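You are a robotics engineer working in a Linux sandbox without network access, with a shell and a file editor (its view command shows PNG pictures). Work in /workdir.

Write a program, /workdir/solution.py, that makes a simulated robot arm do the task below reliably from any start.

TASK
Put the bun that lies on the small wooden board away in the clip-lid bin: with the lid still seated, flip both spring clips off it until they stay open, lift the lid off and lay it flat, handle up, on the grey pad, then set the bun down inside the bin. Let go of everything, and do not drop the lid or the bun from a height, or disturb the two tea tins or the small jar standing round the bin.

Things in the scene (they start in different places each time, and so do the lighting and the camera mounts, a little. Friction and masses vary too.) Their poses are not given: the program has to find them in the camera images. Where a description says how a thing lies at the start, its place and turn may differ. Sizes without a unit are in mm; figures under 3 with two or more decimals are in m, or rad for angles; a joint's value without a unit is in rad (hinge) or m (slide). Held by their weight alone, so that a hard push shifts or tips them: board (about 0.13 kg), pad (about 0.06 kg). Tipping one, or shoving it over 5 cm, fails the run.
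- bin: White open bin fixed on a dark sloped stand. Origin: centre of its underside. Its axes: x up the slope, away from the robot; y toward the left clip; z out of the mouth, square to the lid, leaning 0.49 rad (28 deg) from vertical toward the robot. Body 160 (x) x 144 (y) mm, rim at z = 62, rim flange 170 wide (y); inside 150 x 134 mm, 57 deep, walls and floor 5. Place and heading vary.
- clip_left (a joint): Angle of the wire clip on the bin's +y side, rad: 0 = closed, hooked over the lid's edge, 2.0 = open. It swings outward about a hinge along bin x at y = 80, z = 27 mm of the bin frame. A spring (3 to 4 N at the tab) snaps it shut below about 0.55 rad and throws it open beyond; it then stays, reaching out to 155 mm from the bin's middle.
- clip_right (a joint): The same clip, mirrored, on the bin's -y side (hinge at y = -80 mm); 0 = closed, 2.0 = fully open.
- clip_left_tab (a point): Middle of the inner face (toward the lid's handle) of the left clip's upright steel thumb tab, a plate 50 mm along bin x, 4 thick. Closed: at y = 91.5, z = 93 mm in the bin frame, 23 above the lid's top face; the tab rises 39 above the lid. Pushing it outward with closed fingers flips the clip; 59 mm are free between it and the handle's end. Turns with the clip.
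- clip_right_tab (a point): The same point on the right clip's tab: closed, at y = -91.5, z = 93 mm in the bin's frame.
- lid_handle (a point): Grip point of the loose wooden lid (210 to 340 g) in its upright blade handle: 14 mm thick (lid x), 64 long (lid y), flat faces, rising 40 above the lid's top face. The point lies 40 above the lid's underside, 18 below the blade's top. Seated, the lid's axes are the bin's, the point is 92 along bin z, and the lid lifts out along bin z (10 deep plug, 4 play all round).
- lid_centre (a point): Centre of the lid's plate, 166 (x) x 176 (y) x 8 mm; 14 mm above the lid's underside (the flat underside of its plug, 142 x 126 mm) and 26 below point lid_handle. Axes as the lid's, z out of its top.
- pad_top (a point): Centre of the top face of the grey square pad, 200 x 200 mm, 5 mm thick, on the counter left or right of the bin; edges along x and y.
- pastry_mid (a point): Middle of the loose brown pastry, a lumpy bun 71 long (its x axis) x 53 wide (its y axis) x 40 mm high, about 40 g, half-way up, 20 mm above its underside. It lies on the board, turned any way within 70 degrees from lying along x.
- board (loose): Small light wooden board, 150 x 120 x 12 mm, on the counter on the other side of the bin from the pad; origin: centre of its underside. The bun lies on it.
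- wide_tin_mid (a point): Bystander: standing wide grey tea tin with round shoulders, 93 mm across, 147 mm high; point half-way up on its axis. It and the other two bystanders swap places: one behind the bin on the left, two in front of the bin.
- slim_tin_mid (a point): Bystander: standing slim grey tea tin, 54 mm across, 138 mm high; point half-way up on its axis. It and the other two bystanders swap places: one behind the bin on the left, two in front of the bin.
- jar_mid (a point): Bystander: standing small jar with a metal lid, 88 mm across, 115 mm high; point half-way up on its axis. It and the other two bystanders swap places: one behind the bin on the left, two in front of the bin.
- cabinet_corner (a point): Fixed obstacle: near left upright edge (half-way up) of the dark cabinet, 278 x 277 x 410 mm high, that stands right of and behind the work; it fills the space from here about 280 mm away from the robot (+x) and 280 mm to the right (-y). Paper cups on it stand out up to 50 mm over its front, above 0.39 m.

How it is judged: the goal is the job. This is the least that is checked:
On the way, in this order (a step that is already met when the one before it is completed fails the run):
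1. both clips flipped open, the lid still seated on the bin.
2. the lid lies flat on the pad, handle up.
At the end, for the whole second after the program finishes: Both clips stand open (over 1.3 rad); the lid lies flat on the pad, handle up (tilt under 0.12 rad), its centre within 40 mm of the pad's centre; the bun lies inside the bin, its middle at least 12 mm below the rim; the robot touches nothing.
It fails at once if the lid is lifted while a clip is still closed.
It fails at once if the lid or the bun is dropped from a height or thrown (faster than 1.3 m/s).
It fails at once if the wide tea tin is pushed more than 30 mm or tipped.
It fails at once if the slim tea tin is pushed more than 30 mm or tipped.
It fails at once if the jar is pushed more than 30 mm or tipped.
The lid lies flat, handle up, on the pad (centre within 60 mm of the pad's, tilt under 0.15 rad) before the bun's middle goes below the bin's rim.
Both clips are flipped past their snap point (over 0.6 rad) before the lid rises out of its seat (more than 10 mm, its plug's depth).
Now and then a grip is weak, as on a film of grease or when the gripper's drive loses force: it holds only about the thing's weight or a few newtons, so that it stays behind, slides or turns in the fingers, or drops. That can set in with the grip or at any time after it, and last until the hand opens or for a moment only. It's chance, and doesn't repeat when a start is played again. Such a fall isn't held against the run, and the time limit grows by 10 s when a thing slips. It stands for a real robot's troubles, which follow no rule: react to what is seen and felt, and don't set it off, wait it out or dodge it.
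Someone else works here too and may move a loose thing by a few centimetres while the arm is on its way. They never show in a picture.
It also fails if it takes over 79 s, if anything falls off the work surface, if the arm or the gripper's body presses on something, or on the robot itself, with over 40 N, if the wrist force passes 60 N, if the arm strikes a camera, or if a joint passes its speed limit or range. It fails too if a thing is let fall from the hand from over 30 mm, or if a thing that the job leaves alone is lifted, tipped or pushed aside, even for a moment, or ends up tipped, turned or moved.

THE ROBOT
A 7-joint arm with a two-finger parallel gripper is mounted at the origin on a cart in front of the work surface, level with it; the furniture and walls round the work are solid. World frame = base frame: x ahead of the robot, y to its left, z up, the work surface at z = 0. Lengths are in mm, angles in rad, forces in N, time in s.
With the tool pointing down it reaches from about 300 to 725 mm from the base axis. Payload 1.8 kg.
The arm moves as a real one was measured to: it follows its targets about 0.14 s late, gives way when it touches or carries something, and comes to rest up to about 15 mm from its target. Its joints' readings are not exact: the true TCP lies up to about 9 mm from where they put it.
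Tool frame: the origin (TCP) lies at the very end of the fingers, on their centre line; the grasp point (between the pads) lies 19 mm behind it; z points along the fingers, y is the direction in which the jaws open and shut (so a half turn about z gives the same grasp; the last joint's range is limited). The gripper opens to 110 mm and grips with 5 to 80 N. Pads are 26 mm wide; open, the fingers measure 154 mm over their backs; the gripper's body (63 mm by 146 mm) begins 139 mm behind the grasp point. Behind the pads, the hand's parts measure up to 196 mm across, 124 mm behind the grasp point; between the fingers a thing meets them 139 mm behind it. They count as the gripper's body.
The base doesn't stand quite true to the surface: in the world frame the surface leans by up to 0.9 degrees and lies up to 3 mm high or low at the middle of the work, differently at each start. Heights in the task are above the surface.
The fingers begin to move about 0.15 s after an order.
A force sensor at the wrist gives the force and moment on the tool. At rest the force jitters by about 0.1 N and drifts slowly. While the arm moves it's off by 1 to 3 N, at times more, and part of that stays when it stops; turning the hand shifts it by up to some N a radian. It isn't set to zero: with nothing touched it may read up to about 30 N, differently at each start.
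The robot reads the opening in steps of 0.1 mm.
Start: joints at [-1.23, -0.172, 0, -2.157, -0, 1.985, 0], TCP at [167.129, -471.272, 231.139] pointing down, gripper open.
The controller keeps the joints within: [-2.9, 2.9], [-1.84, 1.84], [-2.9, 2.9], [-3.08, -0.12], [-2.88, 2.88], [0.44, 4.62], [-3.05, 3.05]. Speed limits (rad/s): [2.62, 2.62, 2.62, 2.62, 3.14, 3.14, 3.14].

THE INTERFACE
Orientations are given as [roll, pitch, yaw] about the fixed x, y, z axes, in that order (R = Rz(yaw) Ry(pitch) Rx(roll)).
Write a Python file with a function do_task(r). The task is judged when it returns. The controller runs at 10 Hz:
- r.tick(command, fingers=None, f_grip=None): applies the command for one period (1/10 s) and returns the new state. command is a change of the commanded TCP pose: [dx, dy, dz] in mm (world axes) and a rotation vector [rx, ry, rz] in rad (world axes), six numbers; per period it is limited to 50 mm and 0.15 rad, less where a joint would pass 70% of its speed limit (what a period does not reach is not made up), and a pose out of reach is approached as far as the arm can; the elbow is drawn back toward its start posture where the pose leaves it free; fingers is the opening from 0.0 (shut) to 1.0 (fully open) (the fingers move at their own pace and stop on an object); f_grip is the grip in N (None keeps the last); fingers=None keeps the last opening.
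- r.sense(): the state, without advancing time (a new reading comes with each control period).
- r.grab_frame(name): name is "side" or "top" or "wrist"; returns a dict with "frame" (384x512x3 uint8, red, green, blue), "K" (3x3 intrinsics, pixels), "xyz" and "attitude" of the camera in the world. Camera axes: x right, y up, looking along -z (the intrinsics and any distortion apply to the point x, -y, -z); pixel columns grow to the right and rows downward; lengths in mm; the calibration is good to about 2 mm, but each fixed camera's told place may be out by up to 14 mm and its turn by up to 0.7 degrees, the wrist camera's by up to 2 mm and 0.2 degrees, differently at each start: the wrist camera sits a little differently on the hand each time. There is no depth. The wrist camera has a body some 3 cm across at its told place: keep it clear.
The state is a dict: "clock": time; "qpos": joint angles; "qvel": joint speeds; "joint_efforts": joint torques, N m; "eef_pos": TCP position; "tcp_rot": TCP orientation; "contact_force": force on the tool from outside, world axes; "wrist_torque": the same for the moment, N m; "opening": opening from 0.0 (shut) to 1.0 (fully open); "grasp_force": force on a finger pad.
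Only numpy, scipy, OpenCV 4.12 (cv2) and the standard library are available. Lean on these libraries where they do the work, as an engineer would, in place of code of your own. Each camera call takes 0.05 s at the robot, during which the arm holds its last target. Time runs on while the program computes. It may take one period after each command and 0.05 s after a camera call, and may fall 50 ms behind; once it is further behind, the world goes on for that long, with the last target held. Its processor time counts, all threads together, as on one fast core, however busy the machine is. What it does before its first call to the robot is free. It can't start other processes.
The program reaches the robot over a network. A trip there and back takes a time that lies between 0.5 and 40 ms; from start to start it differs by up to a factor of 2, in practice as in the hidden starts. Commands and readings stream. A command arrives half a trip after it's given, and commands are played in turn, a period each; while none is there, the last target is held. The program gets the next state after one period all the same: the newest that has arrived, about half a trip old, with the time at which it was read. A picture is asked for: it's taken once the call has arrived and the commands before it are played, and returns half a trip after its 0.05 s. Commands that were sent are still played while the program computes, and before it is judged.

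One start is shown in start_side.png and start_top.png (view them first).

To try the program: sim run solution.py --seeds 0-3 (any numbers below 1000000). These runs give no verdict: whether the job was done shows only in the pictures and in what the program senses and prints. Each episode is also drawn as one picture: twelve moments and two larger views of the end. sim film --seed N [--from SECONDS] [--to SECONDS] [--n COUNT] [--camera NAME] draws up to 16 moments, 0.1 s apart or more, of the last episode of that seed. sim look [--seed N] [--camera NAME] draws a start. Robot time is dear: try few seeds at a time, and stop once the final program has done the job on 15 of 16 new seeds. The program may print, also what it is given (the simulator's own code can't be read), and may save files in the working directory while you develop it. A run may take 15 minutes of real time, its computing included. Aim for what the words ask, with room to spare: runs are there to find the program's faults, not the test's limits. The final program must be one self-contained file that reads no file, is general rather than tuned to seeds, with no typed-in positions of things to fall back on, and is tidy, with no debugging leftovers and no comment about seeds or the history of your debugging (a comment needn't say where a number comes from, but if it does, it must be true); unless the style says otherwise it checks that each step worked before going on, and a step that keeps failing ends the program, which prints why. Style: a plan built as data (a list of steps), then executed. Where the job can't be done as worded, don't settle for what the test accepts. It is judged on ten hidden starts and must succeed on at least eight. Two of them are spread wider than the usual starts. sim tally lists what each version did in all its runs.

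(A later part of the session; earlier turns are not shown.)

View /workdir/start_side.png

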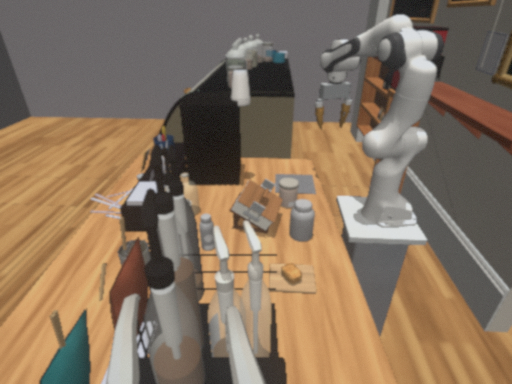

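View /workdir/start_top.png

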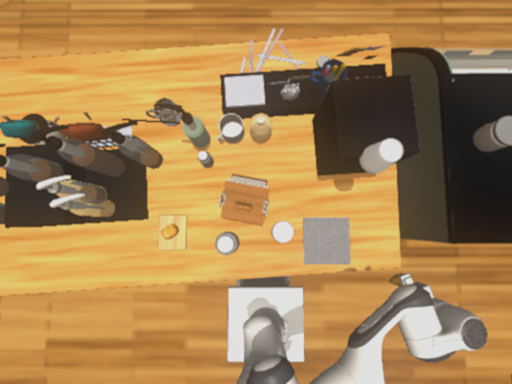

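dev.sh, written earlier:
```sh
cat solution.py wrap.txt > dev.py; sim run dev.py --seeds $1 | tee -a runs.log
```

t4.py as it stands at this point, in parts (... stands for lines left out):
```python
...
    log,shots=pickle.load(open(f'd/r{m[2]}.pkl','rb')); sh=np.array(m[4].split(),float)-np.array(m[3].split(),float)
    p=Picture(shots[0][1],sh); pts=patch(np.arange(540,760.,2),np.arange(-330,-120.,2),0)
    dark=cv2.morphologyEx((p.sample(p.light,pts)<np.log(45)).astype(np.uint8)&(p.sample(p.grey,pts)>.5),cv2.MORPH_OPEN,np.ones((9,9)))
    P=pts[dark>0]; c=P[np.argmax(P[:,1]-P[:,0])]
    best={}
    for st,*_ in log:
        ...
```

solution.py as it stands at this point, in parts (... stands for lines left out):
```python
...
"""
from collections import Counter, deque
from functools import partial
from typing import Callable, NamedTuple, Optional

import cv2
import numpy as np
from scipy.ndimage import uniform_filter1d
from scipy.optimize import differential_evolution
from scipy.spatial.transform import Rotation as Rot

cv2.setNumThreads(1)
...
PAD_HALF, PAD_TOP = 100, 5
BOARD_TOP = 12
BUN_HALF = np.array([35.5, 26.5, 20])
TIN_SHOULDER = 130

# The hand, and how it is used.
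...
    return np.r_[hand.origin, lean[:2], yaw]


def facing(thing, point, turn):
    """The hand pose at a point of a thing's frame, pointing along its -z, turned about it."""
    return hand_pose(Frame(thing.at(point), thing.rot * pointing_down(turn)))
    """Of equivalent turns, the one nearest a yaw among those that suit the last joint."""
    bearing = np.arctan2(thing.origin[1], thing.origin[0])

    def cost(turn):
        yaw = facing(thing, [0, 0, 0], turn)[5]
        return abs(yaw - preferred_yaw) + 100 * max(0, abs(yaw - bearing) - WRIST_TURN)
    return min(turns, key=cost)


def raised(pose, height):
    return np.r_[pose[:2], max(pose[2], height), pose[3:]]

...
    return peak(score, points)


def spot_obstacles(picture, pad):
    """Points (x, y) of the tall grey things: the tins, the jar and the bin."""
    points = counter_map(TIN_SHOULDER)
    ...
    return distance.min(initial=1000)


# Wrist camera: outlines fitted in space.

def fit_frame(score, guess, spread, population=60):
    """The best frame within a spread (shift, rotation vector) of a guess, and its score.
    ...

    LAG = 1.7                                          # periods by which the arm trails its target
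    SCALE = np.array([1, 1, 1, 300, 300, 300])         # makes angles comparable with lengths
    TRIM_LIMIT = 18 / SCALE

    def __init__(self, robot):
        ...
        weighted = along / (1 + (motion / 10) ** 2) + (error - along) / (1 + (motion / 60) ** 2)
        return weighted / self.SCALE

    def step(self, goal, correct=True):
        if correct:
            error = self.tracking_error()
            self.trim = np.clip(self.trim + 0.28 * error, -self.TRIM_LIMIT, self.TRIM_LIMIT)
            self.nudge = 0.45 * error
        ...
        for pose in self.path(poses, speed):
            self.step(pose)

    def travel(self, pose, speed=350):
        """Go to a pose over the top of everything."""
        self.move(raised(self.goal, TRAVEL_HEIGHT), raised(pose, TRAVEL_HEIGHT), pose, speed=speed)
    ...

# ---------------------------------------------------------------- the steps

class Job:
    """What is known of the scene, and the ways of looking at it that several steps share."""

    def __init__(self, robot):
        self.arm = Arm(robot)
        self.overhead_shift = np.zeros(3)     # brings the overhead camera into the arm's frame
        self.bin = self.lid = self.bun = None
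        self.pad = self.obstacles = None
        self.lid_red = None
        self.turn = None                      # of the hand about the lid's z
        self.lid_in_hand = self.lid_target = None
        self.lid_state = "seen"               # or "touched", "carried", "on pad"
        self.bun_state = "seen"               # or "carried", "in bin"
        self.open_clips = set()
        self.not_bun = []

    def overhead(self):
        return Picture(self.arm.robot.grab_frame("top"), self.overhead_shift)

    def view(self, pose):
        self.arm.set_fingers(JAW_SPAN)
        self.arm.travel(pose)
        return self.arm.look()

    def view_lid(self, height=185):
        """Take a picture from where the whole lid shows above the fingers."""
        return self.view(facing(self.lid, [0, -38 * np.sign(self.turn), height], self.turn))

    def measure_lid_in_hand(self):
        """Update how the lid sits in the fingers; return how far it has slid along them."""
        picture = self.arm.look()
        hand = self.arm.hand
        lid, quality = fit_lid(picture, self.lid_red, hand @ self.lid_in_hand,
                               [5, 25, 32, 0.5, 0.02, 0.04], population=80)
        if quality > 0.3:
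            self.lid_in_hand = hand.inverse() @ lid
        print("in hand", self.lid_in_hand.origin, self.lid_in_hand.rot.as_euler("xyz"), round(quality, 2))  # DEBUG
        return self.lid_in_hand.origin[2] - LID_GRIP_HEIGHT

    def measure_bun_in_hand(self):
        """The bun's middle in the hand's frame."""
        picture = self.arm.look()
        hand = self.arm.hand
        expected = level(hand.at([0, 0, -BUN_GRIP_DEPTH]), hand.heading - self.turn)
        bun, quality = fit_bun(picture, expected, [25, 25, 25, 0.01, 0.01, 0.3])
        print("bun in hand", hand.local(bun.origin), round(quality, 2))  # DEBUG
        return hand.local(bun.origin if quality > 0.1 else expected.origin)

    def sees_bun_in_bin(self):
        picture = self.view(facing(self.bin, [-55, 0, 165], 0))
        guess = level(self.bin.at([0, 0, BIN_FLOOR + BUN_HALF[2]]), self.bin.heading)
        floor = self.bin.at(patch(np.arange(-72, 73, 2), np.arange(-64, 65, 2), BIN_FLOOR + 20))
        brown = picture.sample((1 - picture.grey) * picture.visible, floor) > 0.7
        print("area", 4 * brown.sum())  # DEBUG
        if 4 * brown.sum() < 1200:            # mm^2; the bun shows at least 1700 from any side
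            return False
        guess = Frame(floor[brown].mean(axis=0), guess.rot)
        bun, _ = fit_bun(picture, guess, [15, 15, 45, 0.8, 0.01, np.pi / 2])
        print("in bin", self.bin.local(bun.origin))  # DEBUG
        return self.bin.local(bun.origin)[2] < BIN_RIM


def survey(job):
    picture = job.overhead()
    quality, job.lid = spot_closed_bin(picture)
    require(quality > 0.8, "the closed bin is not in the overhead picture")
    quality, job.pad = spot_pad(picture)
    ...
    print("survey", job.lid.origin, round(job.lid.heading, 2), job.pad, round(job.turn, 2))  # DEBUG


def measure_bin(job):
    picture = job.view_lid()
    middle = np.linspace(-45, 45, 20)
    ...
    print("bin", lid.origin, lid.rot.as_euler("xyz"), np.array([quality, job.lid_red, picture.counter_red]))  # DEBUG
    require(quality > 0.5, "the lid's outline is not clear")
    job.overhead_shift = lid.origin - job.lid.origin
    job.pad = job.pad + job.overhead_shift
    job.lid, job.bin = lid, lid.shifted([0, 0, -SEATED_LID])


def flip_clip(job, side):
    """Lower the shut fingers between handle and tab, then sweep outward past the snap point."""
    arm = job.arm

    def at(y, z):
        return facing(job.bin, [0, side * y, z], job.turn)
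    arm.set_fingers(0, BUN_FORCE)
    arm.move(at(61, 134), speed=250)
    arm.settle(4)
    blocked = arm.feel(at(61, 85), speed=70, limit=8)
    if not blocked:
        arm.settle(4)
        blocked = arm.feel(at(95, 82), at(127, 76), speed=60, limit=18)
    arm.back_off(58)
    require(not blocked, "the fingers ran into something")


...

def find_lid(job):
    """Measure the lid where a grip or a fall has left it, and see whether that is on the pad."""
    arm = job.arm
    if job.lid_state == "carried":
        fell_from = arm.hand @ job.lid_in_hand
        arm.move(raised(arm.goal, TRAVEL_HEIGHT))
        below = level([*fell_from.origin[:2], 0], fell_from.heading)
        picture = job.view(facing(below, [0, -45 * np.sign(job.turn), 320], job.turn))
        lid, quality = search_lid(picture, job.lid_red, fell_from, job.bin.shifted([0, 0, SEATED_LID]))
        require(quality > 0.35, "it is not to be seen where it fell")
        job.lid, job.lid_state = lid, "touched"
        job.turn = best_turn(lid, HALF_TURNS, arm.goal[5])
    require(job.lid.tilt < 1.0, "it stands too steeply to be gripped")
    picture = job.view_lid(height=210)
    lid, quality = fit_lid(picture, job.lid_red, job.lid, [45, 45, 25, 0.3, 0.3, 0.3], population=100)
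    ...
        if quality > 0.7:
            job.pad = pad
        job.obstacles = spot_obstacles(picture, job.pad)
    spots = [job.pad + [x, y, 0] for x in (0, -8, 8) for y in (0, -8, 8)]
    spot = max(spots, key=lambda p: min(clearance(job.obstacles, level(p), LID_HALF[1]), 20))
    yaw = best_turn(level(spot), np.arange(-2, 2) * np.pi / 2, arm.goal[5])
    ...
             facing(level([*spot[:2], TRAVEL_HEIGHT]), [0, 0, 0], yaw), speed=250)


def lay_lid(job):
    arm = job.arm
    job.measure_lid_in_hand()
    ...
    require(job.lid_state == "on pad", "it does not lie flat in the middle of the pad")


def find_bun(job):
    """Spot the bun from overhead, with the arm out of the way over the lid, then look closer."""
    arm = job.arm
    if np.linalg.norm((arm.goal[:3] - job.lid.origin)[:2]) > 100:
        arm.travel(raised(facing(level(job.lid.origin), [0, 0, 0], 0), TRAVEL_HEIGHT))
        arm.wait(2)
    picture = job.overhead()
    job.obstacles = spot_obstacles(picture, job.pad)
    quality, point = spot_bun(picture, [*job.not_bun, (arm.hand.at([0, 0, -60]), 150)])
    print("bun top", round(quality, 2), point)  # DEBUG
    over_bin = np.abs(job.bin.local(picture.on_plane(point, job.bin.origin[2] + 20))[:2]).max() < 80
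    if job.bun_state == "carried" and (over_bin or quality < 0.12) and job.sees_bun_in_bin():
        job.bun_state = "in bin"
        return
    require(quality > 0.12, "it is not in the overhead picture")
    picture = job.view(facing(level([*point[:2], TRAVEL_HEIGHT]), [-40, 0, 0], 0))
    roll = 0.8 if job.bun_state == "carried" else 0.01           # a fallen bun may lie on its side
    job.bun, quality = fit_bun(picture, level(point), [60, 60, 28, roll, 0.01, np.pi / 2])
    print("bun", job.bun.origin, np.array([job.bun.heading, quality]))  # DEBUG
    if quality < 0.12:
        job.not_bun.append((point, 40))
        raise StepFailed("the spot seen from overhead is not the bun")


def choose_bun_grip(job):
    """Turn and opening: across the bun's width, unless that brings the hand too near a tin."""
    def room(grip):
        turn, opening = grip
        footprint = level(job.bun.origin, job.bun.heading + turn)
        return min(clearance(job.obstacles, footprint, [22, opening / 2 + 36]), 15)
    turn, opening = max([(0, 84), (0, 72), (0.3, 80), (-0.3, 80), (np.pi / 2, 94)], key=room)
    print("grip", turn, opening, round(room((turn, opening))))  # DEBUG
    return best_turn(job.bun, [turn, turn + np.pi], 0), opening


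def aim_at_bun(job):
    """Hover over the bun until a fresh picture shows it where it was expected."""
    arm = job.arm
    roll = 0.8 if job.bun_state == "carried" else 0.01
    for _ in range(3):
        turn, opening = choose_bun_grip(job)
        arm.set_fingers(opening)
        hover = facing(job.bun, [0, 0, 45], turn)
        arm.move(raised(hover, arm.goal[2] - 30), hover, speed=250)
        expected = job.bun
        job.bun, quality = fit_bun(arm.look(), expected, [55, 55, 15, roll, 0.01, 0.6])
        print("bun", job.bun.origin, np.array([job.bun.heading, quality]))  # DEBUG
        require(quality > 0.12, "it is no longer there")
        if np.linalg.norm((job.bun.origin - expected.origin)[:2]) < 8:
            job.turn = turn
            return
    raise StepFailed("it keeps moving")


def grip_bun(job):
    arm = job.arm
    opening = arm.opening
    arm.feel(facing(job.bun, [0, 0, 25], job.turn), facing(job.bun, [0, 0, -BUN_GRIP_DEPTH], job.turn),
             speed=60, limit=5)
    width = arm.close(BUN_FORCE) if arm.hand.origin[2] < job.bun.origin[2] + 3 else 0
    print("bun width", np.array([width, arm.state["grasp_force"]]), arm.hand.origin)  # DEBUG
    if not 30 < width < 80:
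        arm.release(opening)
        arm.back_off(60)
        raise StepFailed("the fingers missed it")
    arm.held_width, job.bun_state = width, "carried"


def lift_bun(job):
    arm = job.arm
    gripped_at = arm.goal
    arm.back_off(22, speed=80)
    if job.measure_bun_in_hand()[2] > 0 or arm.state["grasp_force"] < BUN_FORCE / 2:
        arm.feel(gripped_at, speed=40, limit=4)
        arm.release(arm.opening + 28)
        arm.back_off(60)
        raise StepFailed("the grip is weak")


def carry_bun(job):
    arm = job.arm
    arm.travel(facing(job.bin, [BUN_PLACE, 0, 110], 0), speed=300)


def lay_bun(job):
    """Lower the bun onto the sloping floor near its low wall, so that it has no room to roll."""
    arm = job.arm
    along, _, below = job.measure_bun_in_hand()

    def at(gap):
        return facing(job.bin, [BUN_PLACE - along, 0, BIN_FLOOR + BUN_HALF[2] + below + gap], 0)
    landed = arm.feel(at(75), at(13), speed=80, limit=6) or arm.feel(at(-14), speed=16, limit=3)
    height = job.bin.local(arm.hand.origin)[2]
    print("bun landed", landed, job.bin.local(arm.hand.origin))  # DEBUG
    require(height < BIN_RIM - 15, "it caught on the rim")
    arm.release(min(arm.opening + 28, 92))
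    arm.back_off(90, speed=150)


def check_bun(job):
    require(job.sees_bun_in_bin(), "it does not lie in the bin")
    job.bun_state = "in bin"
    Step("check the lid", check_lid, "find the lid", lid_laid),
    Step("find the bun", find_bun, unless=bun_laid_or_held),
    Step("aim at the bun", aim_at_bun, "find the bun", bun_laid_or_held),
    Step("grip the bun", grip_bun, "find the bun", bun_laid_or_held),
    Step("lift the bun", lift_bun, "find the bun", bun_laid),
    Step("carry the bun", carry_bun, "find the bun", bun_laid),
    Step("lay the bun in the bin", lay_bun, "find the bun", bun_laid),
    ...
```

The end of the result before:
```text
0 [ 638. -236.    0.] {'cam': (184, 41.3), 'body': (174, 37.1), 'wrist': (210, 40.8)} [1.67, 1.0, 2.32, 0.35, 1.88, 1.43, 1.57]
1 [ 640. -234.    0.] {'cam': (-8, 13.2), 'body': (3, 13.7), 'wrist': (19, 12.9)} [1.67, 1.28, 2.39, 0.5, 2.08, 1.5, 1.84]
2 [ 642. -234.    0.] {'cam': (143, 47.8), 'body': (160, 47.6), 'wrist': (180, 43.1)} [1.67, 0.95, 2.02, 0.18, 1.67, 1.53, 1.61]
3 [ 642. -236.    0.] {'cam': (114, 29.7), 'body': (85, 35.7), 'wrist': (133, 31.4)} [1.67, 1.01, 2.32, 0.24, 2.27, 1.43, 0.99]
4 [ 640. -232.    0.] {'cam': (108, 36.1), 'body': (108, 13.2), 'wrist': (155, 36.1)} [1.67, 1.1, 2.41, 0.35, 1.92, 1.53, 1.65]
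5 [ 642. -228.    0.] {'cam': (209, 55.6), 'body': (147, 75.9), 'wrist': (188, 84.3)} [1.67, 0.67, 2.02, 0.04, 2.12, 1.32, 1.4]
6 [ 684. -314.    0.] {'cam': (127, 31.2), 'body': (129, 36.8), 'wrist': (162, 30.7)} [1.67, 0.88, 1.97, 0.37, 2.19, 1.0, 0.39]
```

```bash
cd /workdir; cat > t5.py <<'E'
from solution import *
import pickle,glob
def spot_cabinet(picture):
    points = counter_map(0)
    lit = np.median(picture.sample(picture.light, points))
    dark = picture.sample(ramp(picture.light, lit - 0.6, lit - 1.1) * ramp(picture.yellow / picture.counter_yellow, 0.95, 0.7), points)
    x, y = stencil_axes(100)
    inside = (x >= 0) & (y <= 0)
    score = mean_over(dark, inside) - mean_over(dark, ~inside & (x > -24) & (y < 24))
    score[points[..., 1] > 0] = 0
    return peak(score, points)
d=pickle.load(open(glob.glob('d/p*.pkl')[0],'rb'))['top']; ims=[]
for i in range(1,43):
    f=dict(d); im=cv2.imread(f'pics/look_{i}.png'); f['frame']=im[...,::-1]; pic=Picture(f); q,p=spot_cabinet(pic); print(round(q,2),end=' ')
    cv2.circle(im,tuple(pic.project(p).round().astype(int)),2,(0,255,0)); ims.append(cv2.resize(im[110:200,270:400],None,fx=2,fy=2))
cv2.imwrite('m.png',np.vstack([np.hstack(ims[i:i+7]) for i in range(0,42,7)]))
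# wrist geometry
def fk(q):
    T=np.eye(4); out=[]
    for a,dd,al,t in zip([0,0,0,82.5,-82.5,0,88],[333,0,316,0,384,0,0],np.array([0,-1,1,1,-1,1,1])*np.pi/2,q):
        A=np.eye(4);A[:3,:3]=Rot.from_euler('XZ',[al,t]).as_matrix();A[:3,3]=[a,-np.sin(al)*dd,np.cos(al)*dd];T=T@A;out.append(T)
    return out
log,_=pickle.load(open('d/r5736494927.pkl','rb'))
print()
for st,*_ in log[::25]:
    o=fk(st['qpos']); h=Frame(st['eef_pos'],Rot.from_euler('xyz',st['tcp_rot'])); p=hand_pose(h)
    L=h.local(o[6][:3,3])[2]; w=h.at([0,0,L])-[0,0,333]; z=h.rot.apply([0,0,1]); al=w@z; d=np.hypot(al,np.linalg.norm(w-al*z)-88)
    print(round(st['clock'],1),round(L),round(np.linalg.norm(o[4][:3,3]-[0,0,333])),round(d),st['qpos'][[3,6]].round(2),round(np.arctan2(p[1],p[0])-p[5],2))
E
python3 t5.py
```

View /workdir/m.png

```text
0.94 0.94 0.92 0.93 0.94 0.93 0.91 0.92 0.94 0.92 0.94 0.94 0.93 0.93 0.89 0.95 0.93 0.93 0.93 0.92 0.93 0.94 0.94 0.95 0.93 0.93 0.91 0.93 0.94 0.93 0.94 0.95 0.94 0.86 0.88 0.92 0.95 0.9 0.93 0.95 0.92 0.89 
0.5 -348 480 480 [-2.16 -0.  ] -0.0
3.0 -348 294 293 [-2.79 -1.09] -1.04
5.7 -348 373 366 [-2.53 -0.57] -1.09
8.2 -348 433 419 [-2.33 -0.29] -1.0
10.7 -348 308 301 [-2.74 -0.82] -1.28
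13.2 -348 324 315 [-2.69 -0.78] -1.29
15.7 -348 289 286 [-2.8  -1.12] -1.39
18.2 -348 336 332 [-2.65 -0.75] -1.17
20.7 -348 352 342 [-2.6  -0.59] -1.17
23.5 -348 509 509 [-2.04 -1.09] -1.12
26.5 -348 214 214 [-3.03 -0.8 ] -1.07
29.0 -348 247 242 [-2.93 -0.59] -1.07
31.6 -348 225 224 [-3.   -0.75] -1.06
34.1 -348 255 245 [-2.91 -0.43] -1.07
36.8 -348 248 238 [-2.93 -0.43] -1.08
39.3 -348 267 265 [-2.87 -0.76] -1.05
42.0 -348 236 227 [-2.97 -0.46] -1.08
44.7 -348 239 233 [-2.96 -0.57] -1.07
47.3 -348 530 530 [-1.96 -0.67] -0.68
49.8 -348 488 488 [-2.13 -0.64] -0.69
52.6 -348 507 507 [-2.05 -0.71] -0.71
55.2 -348 410 409 [-2.41 -0.54] -0.68
57.8 -348 391 391 [-2.47 -1.63] -1.63
60.4 -348 392 392 [-2.47 -1.65] -1.63
62.9 -348 370 369 [-2.54  0.4 ] 0.46
65.4 -348 436 436 [-2.32  0.18] 0.22
68.1 -348 445 445 [-2.28 -0.58] -0.59
70.6 -348 457 457 [-2.24 -0.46] -0.46
73.2 -348 513 513 [-2.03  0.78] 0.77
75.8 -348 460 460 [-2.23 -0.56] -0.59
78.4 -348 443 443 [-2.29 -0.52] -0.5
80.9 -348 531 531 [-1.96  0.88] 0.88
83.6 -348 448 448 [-2.27 -0.13] -0.18
86.2 -348 437 437 [-2.31 -0.52] -0.51
88.7 -348 490 490 [-2.12  0.67] 0.7
```

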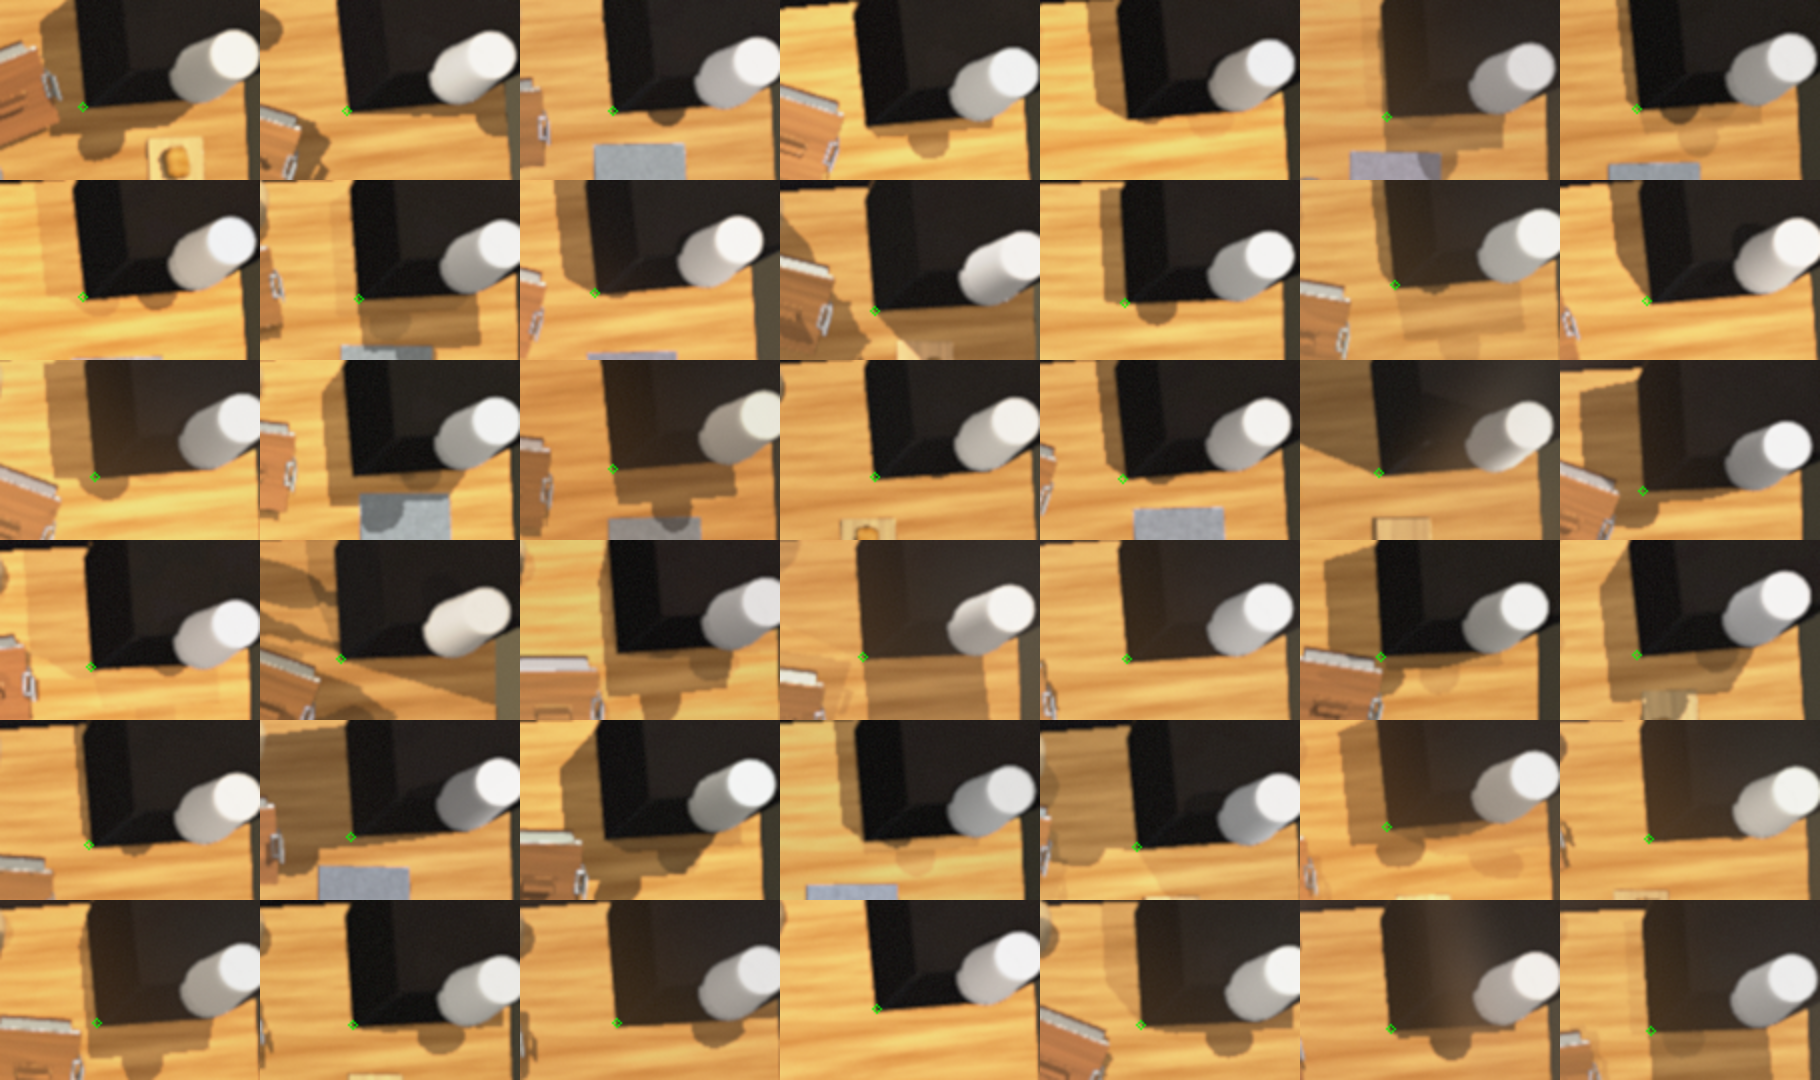

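```bash
cd /workdir; cat > edit3.py <<'E'
s=open('solution.py').read()
def rep(a,b,new):
    global s
    i=s.index(a); j=s.index(b,i); s=s[:i]+new+s[j:]
def sub(a,b):
    global s
    assert a in s,a
    s=s.replace(a,b)
sub("from scipy.spatial.transform","from scipy.spatial import cKDTree\nfrom scipy.spatial.transform")
rep("TIN_SHOULDER = 130","TRIES","""TIN_SHOULDER, TIN_TOP = 130, 150
CUPS_HEIGHT, CUPS_OVERHANG = 390, 50

# The arm and the hand, and how they are used.
JAW_SPAN = 110
REACH = 740
WRIST_TURN = 2.6                   # largest angle wanted of the last joint
ELBOW_FOLD = 228                   # least distance wanted from shoulder to wrist
TRAVEL_HEIGHT = 210                # of the TCP: a carried lid clears the tins and the bin
BUN_TRAVEL_HEIGHT = 190
LID_GRIP_HEIGHT = 12               # TCP above the lid's centre
BUN_GRIP_DEPTH = 12                # TCP below the bun's middle
BUN_PLACE = -22                    # where the bun is set down, along the bin's x
HALF_TURNS = (np.pi / 2, -np.pi / 2)   # of the hand about the lid's z: jaws across the handle
LID_OPENING = 42
LID_FORCE, BUN_FORCE = 60, 25
# Flipping a clip, as (y, z, lean toward the bin's middle) in the bin's frame: over the gap between
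# handle and tab, down in it, and outward past the snap point. Leaning keeps the hand over the bin.
CLIP_SWEEP = [(57, 134, 0.12), (63, 85, 0.12), (95, 81, 0.27), (128, 73, 0.4)]
""")
rep("def facing(","def raised","""def facing(thing, point, turn, lean=(0, 0, 0)):
    \"\"\"The hand pose at a point of a thing's frame, pointing along its -z, turned and leant.\"\"\"
    return hand_pose(Frame(thing.at(point), thing.rot * Rot.from_rotvec(lean) * pointing_down(turn)))


def last_joint(pose):
    \"\"\"Roughly the last joint's angle: the yaw against the arm's plane, plus a sideways lean's share.\"\"\"
    bearing = np.arctan2(pose[1], pose[0])
    return bearing - pose[5] - 3 * (pose[3] * np.cos(bearing) + pose[4] * np.sin(bearing))


def unfolded(pose):
    \"\"\"The pose, stood more upright if its lean would fold the elbow to its stop.\"\"\"
    pose = pose.copy()
    while np.hypot(pose[3], pose[4]) > 0.02:
        fingers = pose_rotation(pose).apply([0, 0, 1])
        wrist = pose[:3] - 348 * fingers - [0, 0, 333]          # on the hand's axis, from the shoulder
        along = wrist @ fingers
        if np.hypot(along, np.linalg.norm(wrist - along * fingers) - 88) > ELBOW_FOLD:
            break
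        pose[3:5] *= 0.98
    return pose


def hand_spheres(opening):
    \"\"\"Rows of (x, y, z, radius) in the tool frame that cover the hand, with room to spare.\"\"\"
    fingers = [[x, side * (opening / 2 + 2 + 0.27 * back), -back, 14]
               for x in (-11, 11) for side in (1, -1) for back in (0, 25, 50, 80, 110, 143)]
    body = [[x, y, z, 25] for x in (-22, 22) for y in (-63, 63) for z in (-185, -225)]
    camera_and_wrist = [[70, -23, -222, 45], [0, 0, -270, 70], [0, 0, -345, 80]]
    return np.array(fingers + body + camera_and_wrist)


""")
rep("def spot_obstacles","\n# Wrist camera","""def spot_cabinet(picture):
    \"\"\"Score and place of the cabinet's near left corner: dark behind and to the right of it.\"\"\"
    points = counter_map(0)
    lit = np.median(picture.sample(picture.light, points))
    dark = picture.sample(ramp(picture.light, lit - 0.6, lit - 1.1)
                          * ramp(picture.yellow / picture.counter_yellow, 0.95, 0.7), points)
    x, y = stencil_axes(100)
    inside = (x >= 0) & (y <= 0)
    score = mean_over(dark, inside) - mean_over(dark, ~inside & (x > -24) & (y < 24))
    return peak(score * ((points[..., 0] > 480) & (points[..., 1] < 0) & (points[..., 1] > -480)), points)


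def spot_obstacles(picture, pad):
    \"\"\"The (x, y) that tall grey things cover: the tins, the jar and the bin.\"\"\"
    points = counter_map(TIN_SHOULDER)
    tall = cv2.morphologyEx((picture.sample(picture.pale, points) > 0.6).astype(np.uint8),
                            cv2.MORPH_OPEN, np.ones((5, 5), np.uint8))
    points = points[tall > 0]
    off_pad = np.abs(picture.on_plane(points, pad[2]) - pad)[:, :2].max(axis=1) > PAD_HALF + 6
    return cKDTree(points[off_pad, :2])

""")
sub("TRIM_LIMIT = 18 / SCALE","TRIM_LIMIT = 40 / SCALE")
sub("""    def step(self, goal, correct=True):
""","""    def step(self, goal, correct=True):
        goal = unfolded(goal)
""")
rep("    def travel(self","    def feel(","")
rep("class Job:","    def view_lid","""class Job:
    \"\"\"What is known of the scene, and the moves and looks that several steps share.\"\"\"

    def __init__(self, robot):
        self.arm = Arm(robot)
        self.overhead_shift = np.zeros(3)     # brings the overhead camera into the arm's frame
        self.bin = self.lid = self.bun = None
        self.pad = self.cabinet = self.obstacles = None
        self.lid_red = None
        self.turn = None                      # of the hand about the lid's z
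        self.lid_in_hand = self.lid_target = None
        self.lid_state = "seen"               # or "touched", "carried", "on pad"
        self.bun_state = "seen"               # or "carried", "in bin"
        self.bun_grip = None
        self.open_clips = set()
        self.not_bun = []                     # places and radii that turned out not to be the bun
        self.blocked_grips = []

    def crowding(self, poses, opening):
        \"\"\"Cost of hand poses: overlap with the tins or the cabinet, or a wound-up wrist.\"\"\"
        spheres = hand_spheres(opening)
        cost = 0
        for pose in poses:
            x, y, z = Frame(pose[:3], pose_rotation(pose)).at(spheres[:, :3]).T
            radius = spheres[:, 3]
            to_tin = np.hypot(self.obstacles.query(np.c_[x, y], distance_upper_bound=100)[0],
                              np.maximum(z - TIN_TOP, 0))
            ahead, beside = self.cabinet[0] - x, y - self.cabinet[1]
            to_cabinet = np.where((ahead > 0) & (beside > 0), np.hypot(ahead, beside),
                                  np.maximum(ahead, beside))
            to_cups = np.maximum.reduce([ahead - CUPS_OVERHANG, beside + 80, CUPS_HEIGHT - z])
            gap = np.minimum.reduce([to_tin, to_cabinet, to_cups])
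            cost += np.sum(np.maximum(radius - gap, 0) ** 2)
            cost += (150 * max(abs(last_joint(pose)) - WRIST_TURN, 0)) ** 2
        return cost

    def route(self, start, end, height):
        \"\"\"Waypoints from pose to pose over the top of things, and round the cabinet's corner.\"\"\"
        start, over_end = raised(start, height), raised(end, height)
        corner, outward = self.cabinet[:2], np.array([-1, 1]) / np.sqrt(2)
        before, after = (start[:2] - corner).sum(), (end[:2] - corner).sum()
        if before * after < 0:
            passing = start + (over_end - start) * before / (before - after)
            if (passing[:2] - corner) @ outward < 185:
                return [start, np.r_[corner + 185 * outward, passing[2:]], over_end, end]
        return [start, over_end, end]

    def travel(self, pose, height=TRAVEL_HEIGHT, speed=350):
        self.arm.move(*self.route(self.arm.goal, pose, height), speed=speed)

    def overhead(self):
        return Picture(self.arm.robot.grab_frame("top"), self.overhead_shift)

    def view(self, pose):
        self.arm.set_fingers(JAW_SPAN)
        self.travel(pose)
        return self.arm.look()

    def view_from_above(self, point, height, yaw):
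        \"\"\"Take a picture straight down at a point, or as near to it as the cabinet allows.\"\"\"
        spot = level([point[0], point[1], height], yaw)
        poses = [facing(spot, [-45, 0, 0], 0) - [back, 0, 0, 0, 0, 0] for back in range(0, 160, 20)]
        return self.view(min(poses, key=lambda pose: self.crowding([pose], JAW_SPAN)))

""")
sub("hand.heading - self.turn)","hand.heading - self.bun_grip.turn)")
sub("picture = self.view(facing(self.bin, [-55, 0, 165], 0))","picture = self.view_from_above(self.bin.origin - [20, 0, 0], TRAVEL_HEIGHT, self.bin.heading)")
rep("def survey(","def measure_bin","""def clip_sweep(bin_frame, side, turn):
    return [facing(bin_frame, [0, side * y, z], turn, [side * lean, 0, 0]) for y, z, lean in CLIP_SWEEP]


def survey(job):
    picture = job.overhead()
    quality, job.lid = spot_closed_bin(picture)
    require(quality > 0.8, "the closed bin is not in the overhead picture")
    quality, job.pad = spot_pad(picture)
    require(quality > 0.6, "the pad is not in the overhead picture")
    quality, job.cabinet = spot_cabinet(picture)
    require(quality > 0.4, "the cabinet is not in the overhead picture")
    job.obstacles = spot_obstacles(picture, job.pad)

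    def cost(turn):
        bin_frame = job.lid.shifted([0, 0, -SEATED_LID])
        camera_toward_pad = turn * (job.pad[1] - job.lid.origin[1]) > 0
        poses = clip_sweep(bin_frame, 1, turn) + clip_sweep(bin_frame, -1, turn)
        return job.crowding(poses, 0) - 50 * camera_toward_pad
    job.turn = min(HALF_TURNS, key=cost)
    print("survey", job.lid.origin, round(job.lid.heading, 2), job.pad, job.cabinet, round(job.turn, 2), [round(cost(t)) for t in HALF_TURNS])  # DEBUG


""")
sub("    job.pad = job.pad + job.overhead_shift\n","    job.pad, job.cabinet = job.pad + job.overhead_shift, job.cabinet + job.overhead_shift\n")
rep("    arm = job.arm\n\n    def at(y, z)","    require(not blocked, \"the fingers ran","""    arm = job.arm
    above, beside_tab, *outward = clip_sweep(job.bin, side, job.turn)
    arm.set_fingers(0, BUN_FORCE)
    arm.move(above, speed=250)
    arm.settle(4)
    blocked = arm.feel(beside_tab, speed=70, limit=8)
    if not blocked:
        arm.settle(4)
        blocked = arm.feel(*outward, speed=60, limit=18)
    arm.back_off(68)
""")
rep("        arm.move(raised(arm.goal, TRAVEL_HEIGHT))\n        below","        lid, quality = search_lid","""        picture = job.view_from_above(fell_from.origin, 320, arm.goal[5])
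""")
sub("""        job.turn = best_turn(lid, HALF_TURNS, arm.goal[5])
""","""
        def cost(turn):
            pose = facing(lid, [0, 0, LID_GRIP_HEIGHT], turn)
            return job.crowding([pose], LID_OPENING) + 20 * abs(pose[5] - arm.goal[5])
        job.turn = min(HALF_TURNS, key=cost)
""")
sub("""    require(job.lid.tilt < 1.0,""","""    require(np.hypot(*job.lid.origin[:2]) < REACH, "it lies out of reach")
    require(job.lid.tilt < 1.0,""")
rep("    spots = [job.pad","def lay_lid","""    edge = np.array([[x, y] for x in np.linspace(-88, 88, 9) for y in (-88, 88)])
    edge = np.vstack([edge, edge[:, ::-1]])
    spots = [job.pad + [x, y, 0] for x in (0, -8, 8) for y in (0, -8, 8)]
    spot = max(spots, key=lambda p: min(job.obstacles.query(p[:2] + edge)[0].min(), 20))

    def cost(pose):
        low = pose - [0, 0, TRAVEL_HEIGHT - 30, 0, 0, 0]
        return job.crowding([pose, low], JAW_SPAN) + 100 * abs(pose[5] - arm.goal[5])
    over_pad = min((facing(level([*spot[:2], TRAVEL_HEIGHT]), [0, 0, 0], yaw)
                    for yaw in np.arange(4) * np.pi / 2), key=cost)
    job.lid_target = level(spot + [0, 0, LID_UNDERSIDE], over_pad[5] - job.turn)
    clear = raised(arm.goal, TRAVEL_HEIGHT)
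    levelled = clear * [1, 1, 1, 0.3, 0.3, 1]
    arm.move((arm.goal + clear) / 2, *job.route(levelled, over_pad, TRAVEL_HEIGHT), speed=250)


""")
rep("def find_bun(","def lift_bun","""def find_bun(job):
    \"\"\"Spot the bun from overhead, with the arm out of the way over the lid, then look closer.\"\"\"
    arm = job.arm
    if np.linalg.norm((arm.goal[:3] - job.lid.origin)[:2]) > 100:
        job.travel(raised(facing(level(job.lid.origin), [-60, 0, 0], 0), TRAVEL_HEIGHT), speed=450)
        arm.wait(1)
    picture = job.overhead()
    job.obstacles = spot_obstacles(picture, job.pad)
    quality, point = spot_bun(picture, [*job.not_bun, (arm.hand.at([0, 0, -60]), 150)])
    print("bun top", round(quality, 2), point)  # DEBUG
    over_bin = np.abs(job.bin.local(picture.on_plane(point, job.bin.origin[2] + 20))[:2]).max() < 80
    if job.bun_state == "carried" and (over_bin or quality < 0.12) and job.sees_bun_in_bin():
        job.bun_state = "in bin"
        return
    require(quality > 0.12, "it is not in the overhead picture")
    require(np.hypot(*point[:2]) < REACH, "it lies out of reach")
    picture = job.view_from_above(point, BUN_TRAVEL_HEIGHT + 20, 0)
    job.bun, quality = fit_bun(picture, level(point), [60, 60, 28, bun_roll(job), 0.01, np.pi / 2])
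    print("bun", job.bun.origin, np.array([job.bun.heading, quality]))  # DEBUG
    if quality < 0.12:
        job.not_bun.append((point, 40))
        raise StepFailed("the spot seen from overhead is not the bun")
    job.blocked_grips = []


def bun_roll(job):
    \"\"\"How far the bun may have rolled about its length: one that has fallen may lie on its side.\"\"\"
    return 0.8 if job.bun_state == "carried" else 0.01


class BunGrip(NamedTuple):
    turn: float
    lean: tuple
    opening: float

    def pose(self, bun, distance):
        \"\"\"The hand pose with the TCP a distance short of the bun's middle.\"\"\"
        point = Rot.from_rotvec(self.lean).apply([0, 0, distance])
        return facing(bun, point, self.turn, self.lean)


def choose_bun_grip(job):
    \"\"\"Straight down and across the bun's width, unless another grip gives the hand more room.\"\"\"
    jaws = [(0, 84, 0), (0, 70, 20), (0.35, 78, 60), (-0.35, 78, 60), (np.pi / 2, 92, 150)]
    leans = [((0, 0, 0), 0), ((0, 0.3, 0), 40), ((0, -0.3, 0), 40), ((0.2, 0, 0), 80),
             ((-0.2, 0, 0), 80), ((0, 0.6, 0), 200), ((0, -0.6, 0), 200)]
    options = []
    for (turn, opening, awkward), (lean, slanted), flip in product(jaws, leans, (0, np.pi)):
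        grip = BunGrip(turn + flip, tuple(Rot.from_euler("z", turn).apply(lean)), opening)
        poses = [grip.pose(job.bun, distance) for distance in (-BUN_GRIP_DEPTH, 45, 140)]
        tried = sum(abs(np.cos(poses[0][5] - yaw)) ** 8 for yaw in job.blocked_grips)
        cost = awkward + slanted + 30 * abs(poses[0][5] - job.arm.goal[5]) + 2000 * tried
        options.append((cost, grip, poses))
    best_cost = np.inf
    for cost, grip, poses in sorted(options, key=lambda option: option[0]):
        if cost < best_cost:
            cost += job.crowding(poses, grip.opening)
        if cost < best_cost:
            best_cost, job.bun_grip = cost, grip
    print("grip", np.r_[job.bun_grip.turn, job.bun_grip.lean, job.bun_grip.opening, best_cost])  # DEBUG


def aim_at_bun(job):
    \"\"\"Hover over the bun until a fresh picture shows it where it was expected.\"\"\"
    arm = job.arm
    for _ in range(3):
        choose_bun_grip(job)
        arm.set_fingers(job.bun_grip.opening)
        hover = job.bun_grip.pose(job.bun, 45)
        if arm.goal[2] > hover[2] + 60 or np.abs(hover[3:] - arm.goal[3:]).max() > 0.25:
            arm.move(*job.route(arm.goal, job.bun_grip.pose(job.bun, 140), TIN_TOP + 20))
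        if arm.feel(hover, speed=160, limit=9):
            job.blocked_grips.append(hover[5])
            arm.back_off(60)
            continue
        expected = job.bun
        job.bun, quality = fit_bun(arm.look(), expected, [55, 55, 15, bun_roll(job), 0.01, 0.6])
        print("bun", job.bun.origin, np.array([job.bun.heading, quality]))  # DEBUG
        require(quality > 0.12, "it is no longer there")
        if np.linalg.norm((job.bun.origin - expected.origin)[:2]) < 8:
            return
    raise StepFailed("the hand cannot get over it")


def grip_bun(job):
    arm, grip = job.arm, job.bun_grip
    arm.feel(grip.pose(job.bun, 25), grip.pose(job.bun, -BUN_GRIP_DEPTH), speed=60, limit=5)
    deep_enough = arm.hand.origin[2] < job.bun.origin[2] + 3
    width = arm.close(BUN_FORCE) if deep_enough else 0
    print("bun width", np.array([width, arm.state["grasp_force"]]), arm.hand.origin)  # DEBUG
    if not 30 < width < 80:
        if not deep_enough:
            job.blocked_grips.append(arm.goal[5])
        arm.release(grip.opening)
        arm.back_off(50)
        raise StepFailed("the fingers missed it")
    arm.held_width = width


""")
rep("def lift_bun","def lay_bun","""def lift_bun(job):
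    arm = job.arm
    gripped_at = arm.goal
    arm.back_off(22, speed=80)
    if job.measure_bun_in_hand()[2] > 0 or arm.state["grasp_force"] < BUN_FORCE / 2:
        arm.feel(gripped_at, speed=40, limit=4)
        arm.release(job.bun_grip.opening)
        arm.back_off(50)
        raise StepFailed("the grip is weak")


def carry_bun(job):
    job.bun_state = "carried"
    job.travel(facing(job.bin, [BUN_PLACE, 0, 110], 0), BUN_TRAVEL_HEIGHT, speed=300)


""")
sub('''Step("grip the bun", grip_bun, "find the bun"''','''Step("grip the bun", grip_bun, "aim at the bun"''')
sub('''Step("lift the bun", lift_bun, "find the bun"''','''Step("lift the bun", lift_bun, "aim at the bun"''')
sub("from typing","from itertools import product\nfrom typing")
open('solution.py','w').write(s)
E
python3 edit3.py; sed -i 's/c=P\[np.argmax(P\[:,1\]-P\[:,0\])\]/c=spot_cabinet(p)[1]/' t4.py; sh dev.sh 1,16,24,42; python3 t4.py 1 16 24 42
```

```text
seed 1: ran (45.59 s, 0.57 s of it while the program computed)
  peaks (forces smoothed over 0.04 s; joint_speed as a share of its limit): {'wrist_N': 6.76, 'joint_speed': 0.51}
  printed:
    REC 6234314971
    [0.0 survey the counter] survey [632.   -36.   114.23] 0.35 [480. 244.   5.] [ 624. -208.    0.] -1.57 [23393, 2919]
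    [0.0 measure the bin] bin [643.11 -55.15 115.48] [-0.01 -0.49  0.36] [1.03 0.19 0.03]
    [2.8 flip the left clip] [8.0 flip the right clip] [13.7 check the clips] clip 1 [0.   0.98]
    clip -1 [0. 1.]
    lid [643.52 -54.66 114.66] 0.93
    [15.0 grip the lid] lid width [11.78 10.73 60.  ]
    [18.2 lift the lid] in hand [-1.24 -0.73 10.78] [ 3.14  0.02 -1.57] 0.62
    [19.4 carry the lid] pad [492. 224.   5.] 0.97
    [21.6 lay the lid on the pad] in hand [-1.8   0.02  9.6 ] [ 3.14  0.03 -1.58] 0.64
    landed [494.16 224.35  23.51] [492. 224.  19.]
    [26.1 check the lid] lid [495.63 224.69  21.97] [ 0.02 -0.    1.02]
    pad [498.   232.     7.97] [492. 224.   5.] 0.14
    [27.3 find the bun] bun top 0.51 [ 504. -416.   32.]
    bun [ 516.45 -415.     36.79] [0.11 0.41]
    [30.2 aim at the bun] grip [ 0.   0.  -0.3  0.  84.  43.3]
    bun [ 514.61 -415.87   40.78] [0.15 0.46]
    [32.4 grip the bun] bun width [48.96  5.89] [ 520.16 -416.22   29.89]
    [34.6 lift the bun] bun in hand [ -3.42  -0.22 -11.36] 0.26
    [35.6 carry the bun] [38.2 lay the bun in the bin] bun in hand [ -5.27  -0.08 -10.97] 0.2
    bun landed True [-16.08  -0.13  22.69]
    [42.8 check the bun] area 3480
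    in bin [-55.04   6.93  -0.69]
    Done: the clips are open, the lid is on the pad and the bun is in the bin.
    Fmax 7.0 at 18.2 max|q7| 2.0501860356783546
seed 16: ran (63.88 s, 0.9 s of it while the program computed)
  peaks (forces smoothed over 0.04 s; joint_speed as a share of its limit): {'wrist_N': 11.47, 'joint_speed': 0.58}; upsets: ['pad was moved 20 mm at 22.2 s']
  printed:
    REC 6234671454
    [0.0 survey the counter] survey [632.    -8.   114.23] -0.14 [ 488. -356.    5.] [ 628. -240.    0.] 1.57 [2928, 3278]
    [0.0 measure the bin] bin [638.04   6.3  120.28] [-0.01 -0.48 -0.12] [1.09 0.13 0.  ]
    [3.7 flip the left clip] [9.1 flip the right clip] [14.9 check the clips] clip 1 [0.   0.83]
    clip -1 [0.07 0.93]
    lid [637.8    7.11 119.58] 0.95
    [16.1 grip the lid] lid width [11.78 11.3  59.99]
    [19.2 lift the lid] in hand [-1.47  0.54 12.62] [-3.13  0.01  1.57] 0.59
    [20.4 carry the lid] pad [ 492. -344.    5.] 0.94
    [23.0 lay the lid on the pad] in hand [-1.02  0.08 10.51] [-3.13 -0.01  1.57] 0.56
    landed [ 492.87 -341.77   29.98] [ 492. -344.   19.]
    [27.1 check the lid] lid [ 493.26 -342.66   28.01] [0.01 0.   1.05]
    pad [ 522.   -350.     14.01] [ 492. -344.    5.] 0.23
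    28.3 s: could not check the lid: it does not lie flat in the middle of the pad
    [28.3 grip the lid] lid width [11.78 12.58 60.  ]
    [31.5 lift the lid] in hand [ 1.69 -0.17 13.73] [-3.13  0.01  1.57] 0.66
    [32.7 carry the lid] [38.0 lay the lid on the pad] in hand [ 2.05 -1.03 15.04] [-3.11  0.03  1.57] 0.61
    landed [ 514.71 -349.38   27.38] [ 514.   -350.     28.01]
    [42.5 check the lid] lid [ 516.4  -347.4    28.58] [0.04 1.57 0.86]
    pad [ 522.   -350.     14.58] [ 522.   -350.     14.01] 0.13
    [43.6 find the bun] bun top 0.57 [440. 344.  32.]
    bun [444.92 349.12  37.24] [-1.46  0.45]
    [47.4 aim at the bun] grip [ 0.    0.    0.    0.   84.   43.84]
    bun [444.15 349.39  38.94] [-1.46  0.47]
    [50.7 grip the bun] bun width [48.38 25.  ] [444.94 349.26  27.18]
    [52.8 lift the bun] bun in hand [  1.37  -1.16 -14.28] 0.3
    [53.8 carry the bun] [56.2 lay the bun in the bin] bun in hand [ -0.22   2.19 -12.75] 0.22
    bun landed True [-20.64   0.94  14.01]
    [61.1 check the bun] area 3420
    in bin [-59.46  -3.91  -8.22]
    Done: the clips are open, the lid is on the pad and the bun is in the bin.
    Fmax 37.0 at 44.5 max|q7| 2.568502769006903
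seed 24: ran (45.67 s, 0.45 s of it while the program computed)
  peaks (forces smoothed over 0.04 s; joint_speed as a share of its limit): {'wrist_N': 53.98, 'joint_speed': 0.69}; upsets: ['pad was moved 35 mm at 11.9 s']
  printed:
    REC 6234511279
    [0.0 survey the counter] survey [496.   -64.   114.23] 0.0 [ 356. -344.    5.] [ 624. -208.    0.] -1.57 [2695, 2645]
    [0.0 measure the bin] bin [511.07 -83.74 114.28] [-0.   -0.49  0.01] [ 1.11  0.09 -0.  ]
    [2.6 flip the left clip] [8.0 flip the right clip] [13.7 check the clips] clip 1 [0.  0.9]
    clip -1 [0.   0.95]
    lid [511.52 -84.01 113.8 ] 1.01
    [15.0 grip the lid] lid width [11.43 11.2  60.01]
    [18.4 lift the lid] in hand [-0.24 -0.98 12.69] [-3.14  0.01 -1.57] 0.63
    [19.6 carry the lid] pad [ 340. -380.    5.] 0.98
    [21.9 lay the lid on the pad] in hand [-0.49 -1.09 11.86] [ 3.12  0.01 -1.57] 0.63
    landed [ 340.75 -381.55   13.58] [ 340. -380.   19.]
    [26.6 check the lid] lid [ 342.5  -382.89   14.57] [0.03 0.01 1.08]
    pad [ 344.   -386.      0.57] [ 340. -380.    5.] 0.14
    [27.9 find the bun] bun top 0.56 [392. 256.  32.]
    bun [389.95 263.82  37.16] [-0.03  0.52]
    [30.6 aim at the bun] grip [ 0.    0.    0.    0.   84.    0.96]
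    bun [390.06 263.55  38.94] [-0.01  0.51]
    [32.7 grip the bun] bun width [47.58 24.99] [390.62 263.9   26.55]
    [34.8 lift the bun] bun in hand [ -0.58  -2.73 -12.16] 0.31
    [35.8 carry the bun] [38.1 lay the bun in the bin] bun in hand [ -0.39  -2.82 -15.2 ] 0.33
    bun landed True [-22.07   3.86  10.77]
    [42.9 check the bun] area 3516
    in bin [-49.34   2.22  -0.09]
    Done: the clips are open, the lid is on the pad and the bun is in the bin.
    Fmax 55.0 at 41.3 max|q7| 1.7026687195487367
seed 42: ran (54.48 s, 0.85 s of it while the program computed)
  peaks (forces smoothed over 0.04 s; joint_speed as a share of its limit): {'wrist_N': 10.3, 'joint_speed': 0.49}
  printed:
    REC 6234311561
    [0.0 survey the counter] survey [508.   -24.   114.23] 0.14 [324. 320.   5.] [ 640. -244.    0.] -1.57 [3397, 2897]
    [0.0 measure the bin] bin [505.71 -17.79 116.95] [-0.   -0.48  0.16] [ 1.02  0.11 -0.01]
    [2.6 flip the left clip] [8.1 flip the right clip] [13.8 check the clips] clip 1 [0.   0.94]
    clip -1 [0. 1.]
    lid [505.77 -17.62 118.02] 0.94
    [15.1 grip the lid] lid width [11.78 11.76 59.99]
    [18.3 lift the lid] in hand [ 0.24 -0.89 35.32] [-3.14 -0.02 -1.58] 0.65
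    22.0 s: could not lift the lid: the grip is weak
    [22.0 find the lid] lid [505.52 -18.25 117.49] [0.52 0.15 0.96]
    [23.2 grip the lid] lid width [11.32 11.5  60.  ]
    [26.7 lift the lid] in hand [-0.25  0.19 13.2 ] [ 3.13  0.02 -1.57] 0.63
    [27.9 carry the lid] pad [324. 328.   5.] 0.88
    [30.4 lay the lid on the pad] in hand [ 0.26  0.61 11.94] [ 3.11  0.03 -1.57] 0.65
    landed [326.48 330.21  26.44] [324. 328.  19.]
    [34.8 check the lid] lid [327.77 331.17  26.26] [0.03 0.   0.98]
    pad [322.   332.    12.26] [324. 328.   5.] 0.14
    [36.0 find the bun] bun top 0.54 [ 356. -320.   32.]
    bun [ 359.37 -321.36   34.35] [0.75 0.45]
    [38.9 aim at the bun] grip [ 0.    0.    0.    0.   84.   22.45]
    bun [ 358.76 -321.1    34.71] [0.8  0.46]
    [41.5 grip the bun] bun width [47.46 24.96] [ 359.6  -321.28   21.68]
    [43.6 lift the bun] bun in hand [  0.39  -2.2  -16.37] 0.27
    [44.6 carry the bun] [46.8 lay the bun in the bin] bun in hand [ -1.38  -1.18 -14.44] 0.26
    bun landed True [-18.92  -0.78  12.03]
    [51.7 check the bun] area 3508
    in bin [-54.1   -3.71  -3.44]
    Done: the clips are open, the lid is on the pad and the bun is in the bin.
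    Fmax 7.0 at 33.5 max|q7| 2.393315060069703
seed 1 drawn, picture: /workdir/pics/film_17_1.png
seed 16 drawn, picture: /workdir/pics/film_17_16.png
seed 24 drawn, picture: /workdir/pics/film_17_24.png
seed 42 drawn, picture: /workdir/pics/film_17_42.png
4 run
1 [ 636. -224.    0.] {'cam': (-12, 13.2), 'body': (0, 13.3), 'wrist': (14, 13.2)} [1.67, 1.28, 2.39, 0.5, 2.08, 1.5, 1.84]
1 [ 636. -224.    0.] {'cam': (40, 11.7), 'body': (63, 44.1), 'wrist': (87, 11.7)} [1.67, 1.27, 2.3, 0.53, 1.99, 1.47, 1.0]
16 [ 636. -228.    0.] {'cam': (52, 35.5), 'body': (25, 44.9), 'wrist': (73, 39.0)} [1.67, 1.2, 2.57, 0.46, 1.85, 1.41, 0.48]
24 [ 636. -228.    0.] {'cam': (172, 20.8), 'body': (133, 20.9), 'wrist': (176, 44.2)} [1.57, 0.72, 1.6, 0.15, 1.8, 1.36, 1.35]
42 [ 640. -236.    0.] {'cam': (213, 13.0), 'body': (177, 13.3), 'wrist': (227, 45.3)} [1.67, 0.77, 1.96, 0.15, 1.67, 1.39, 0.66]
```

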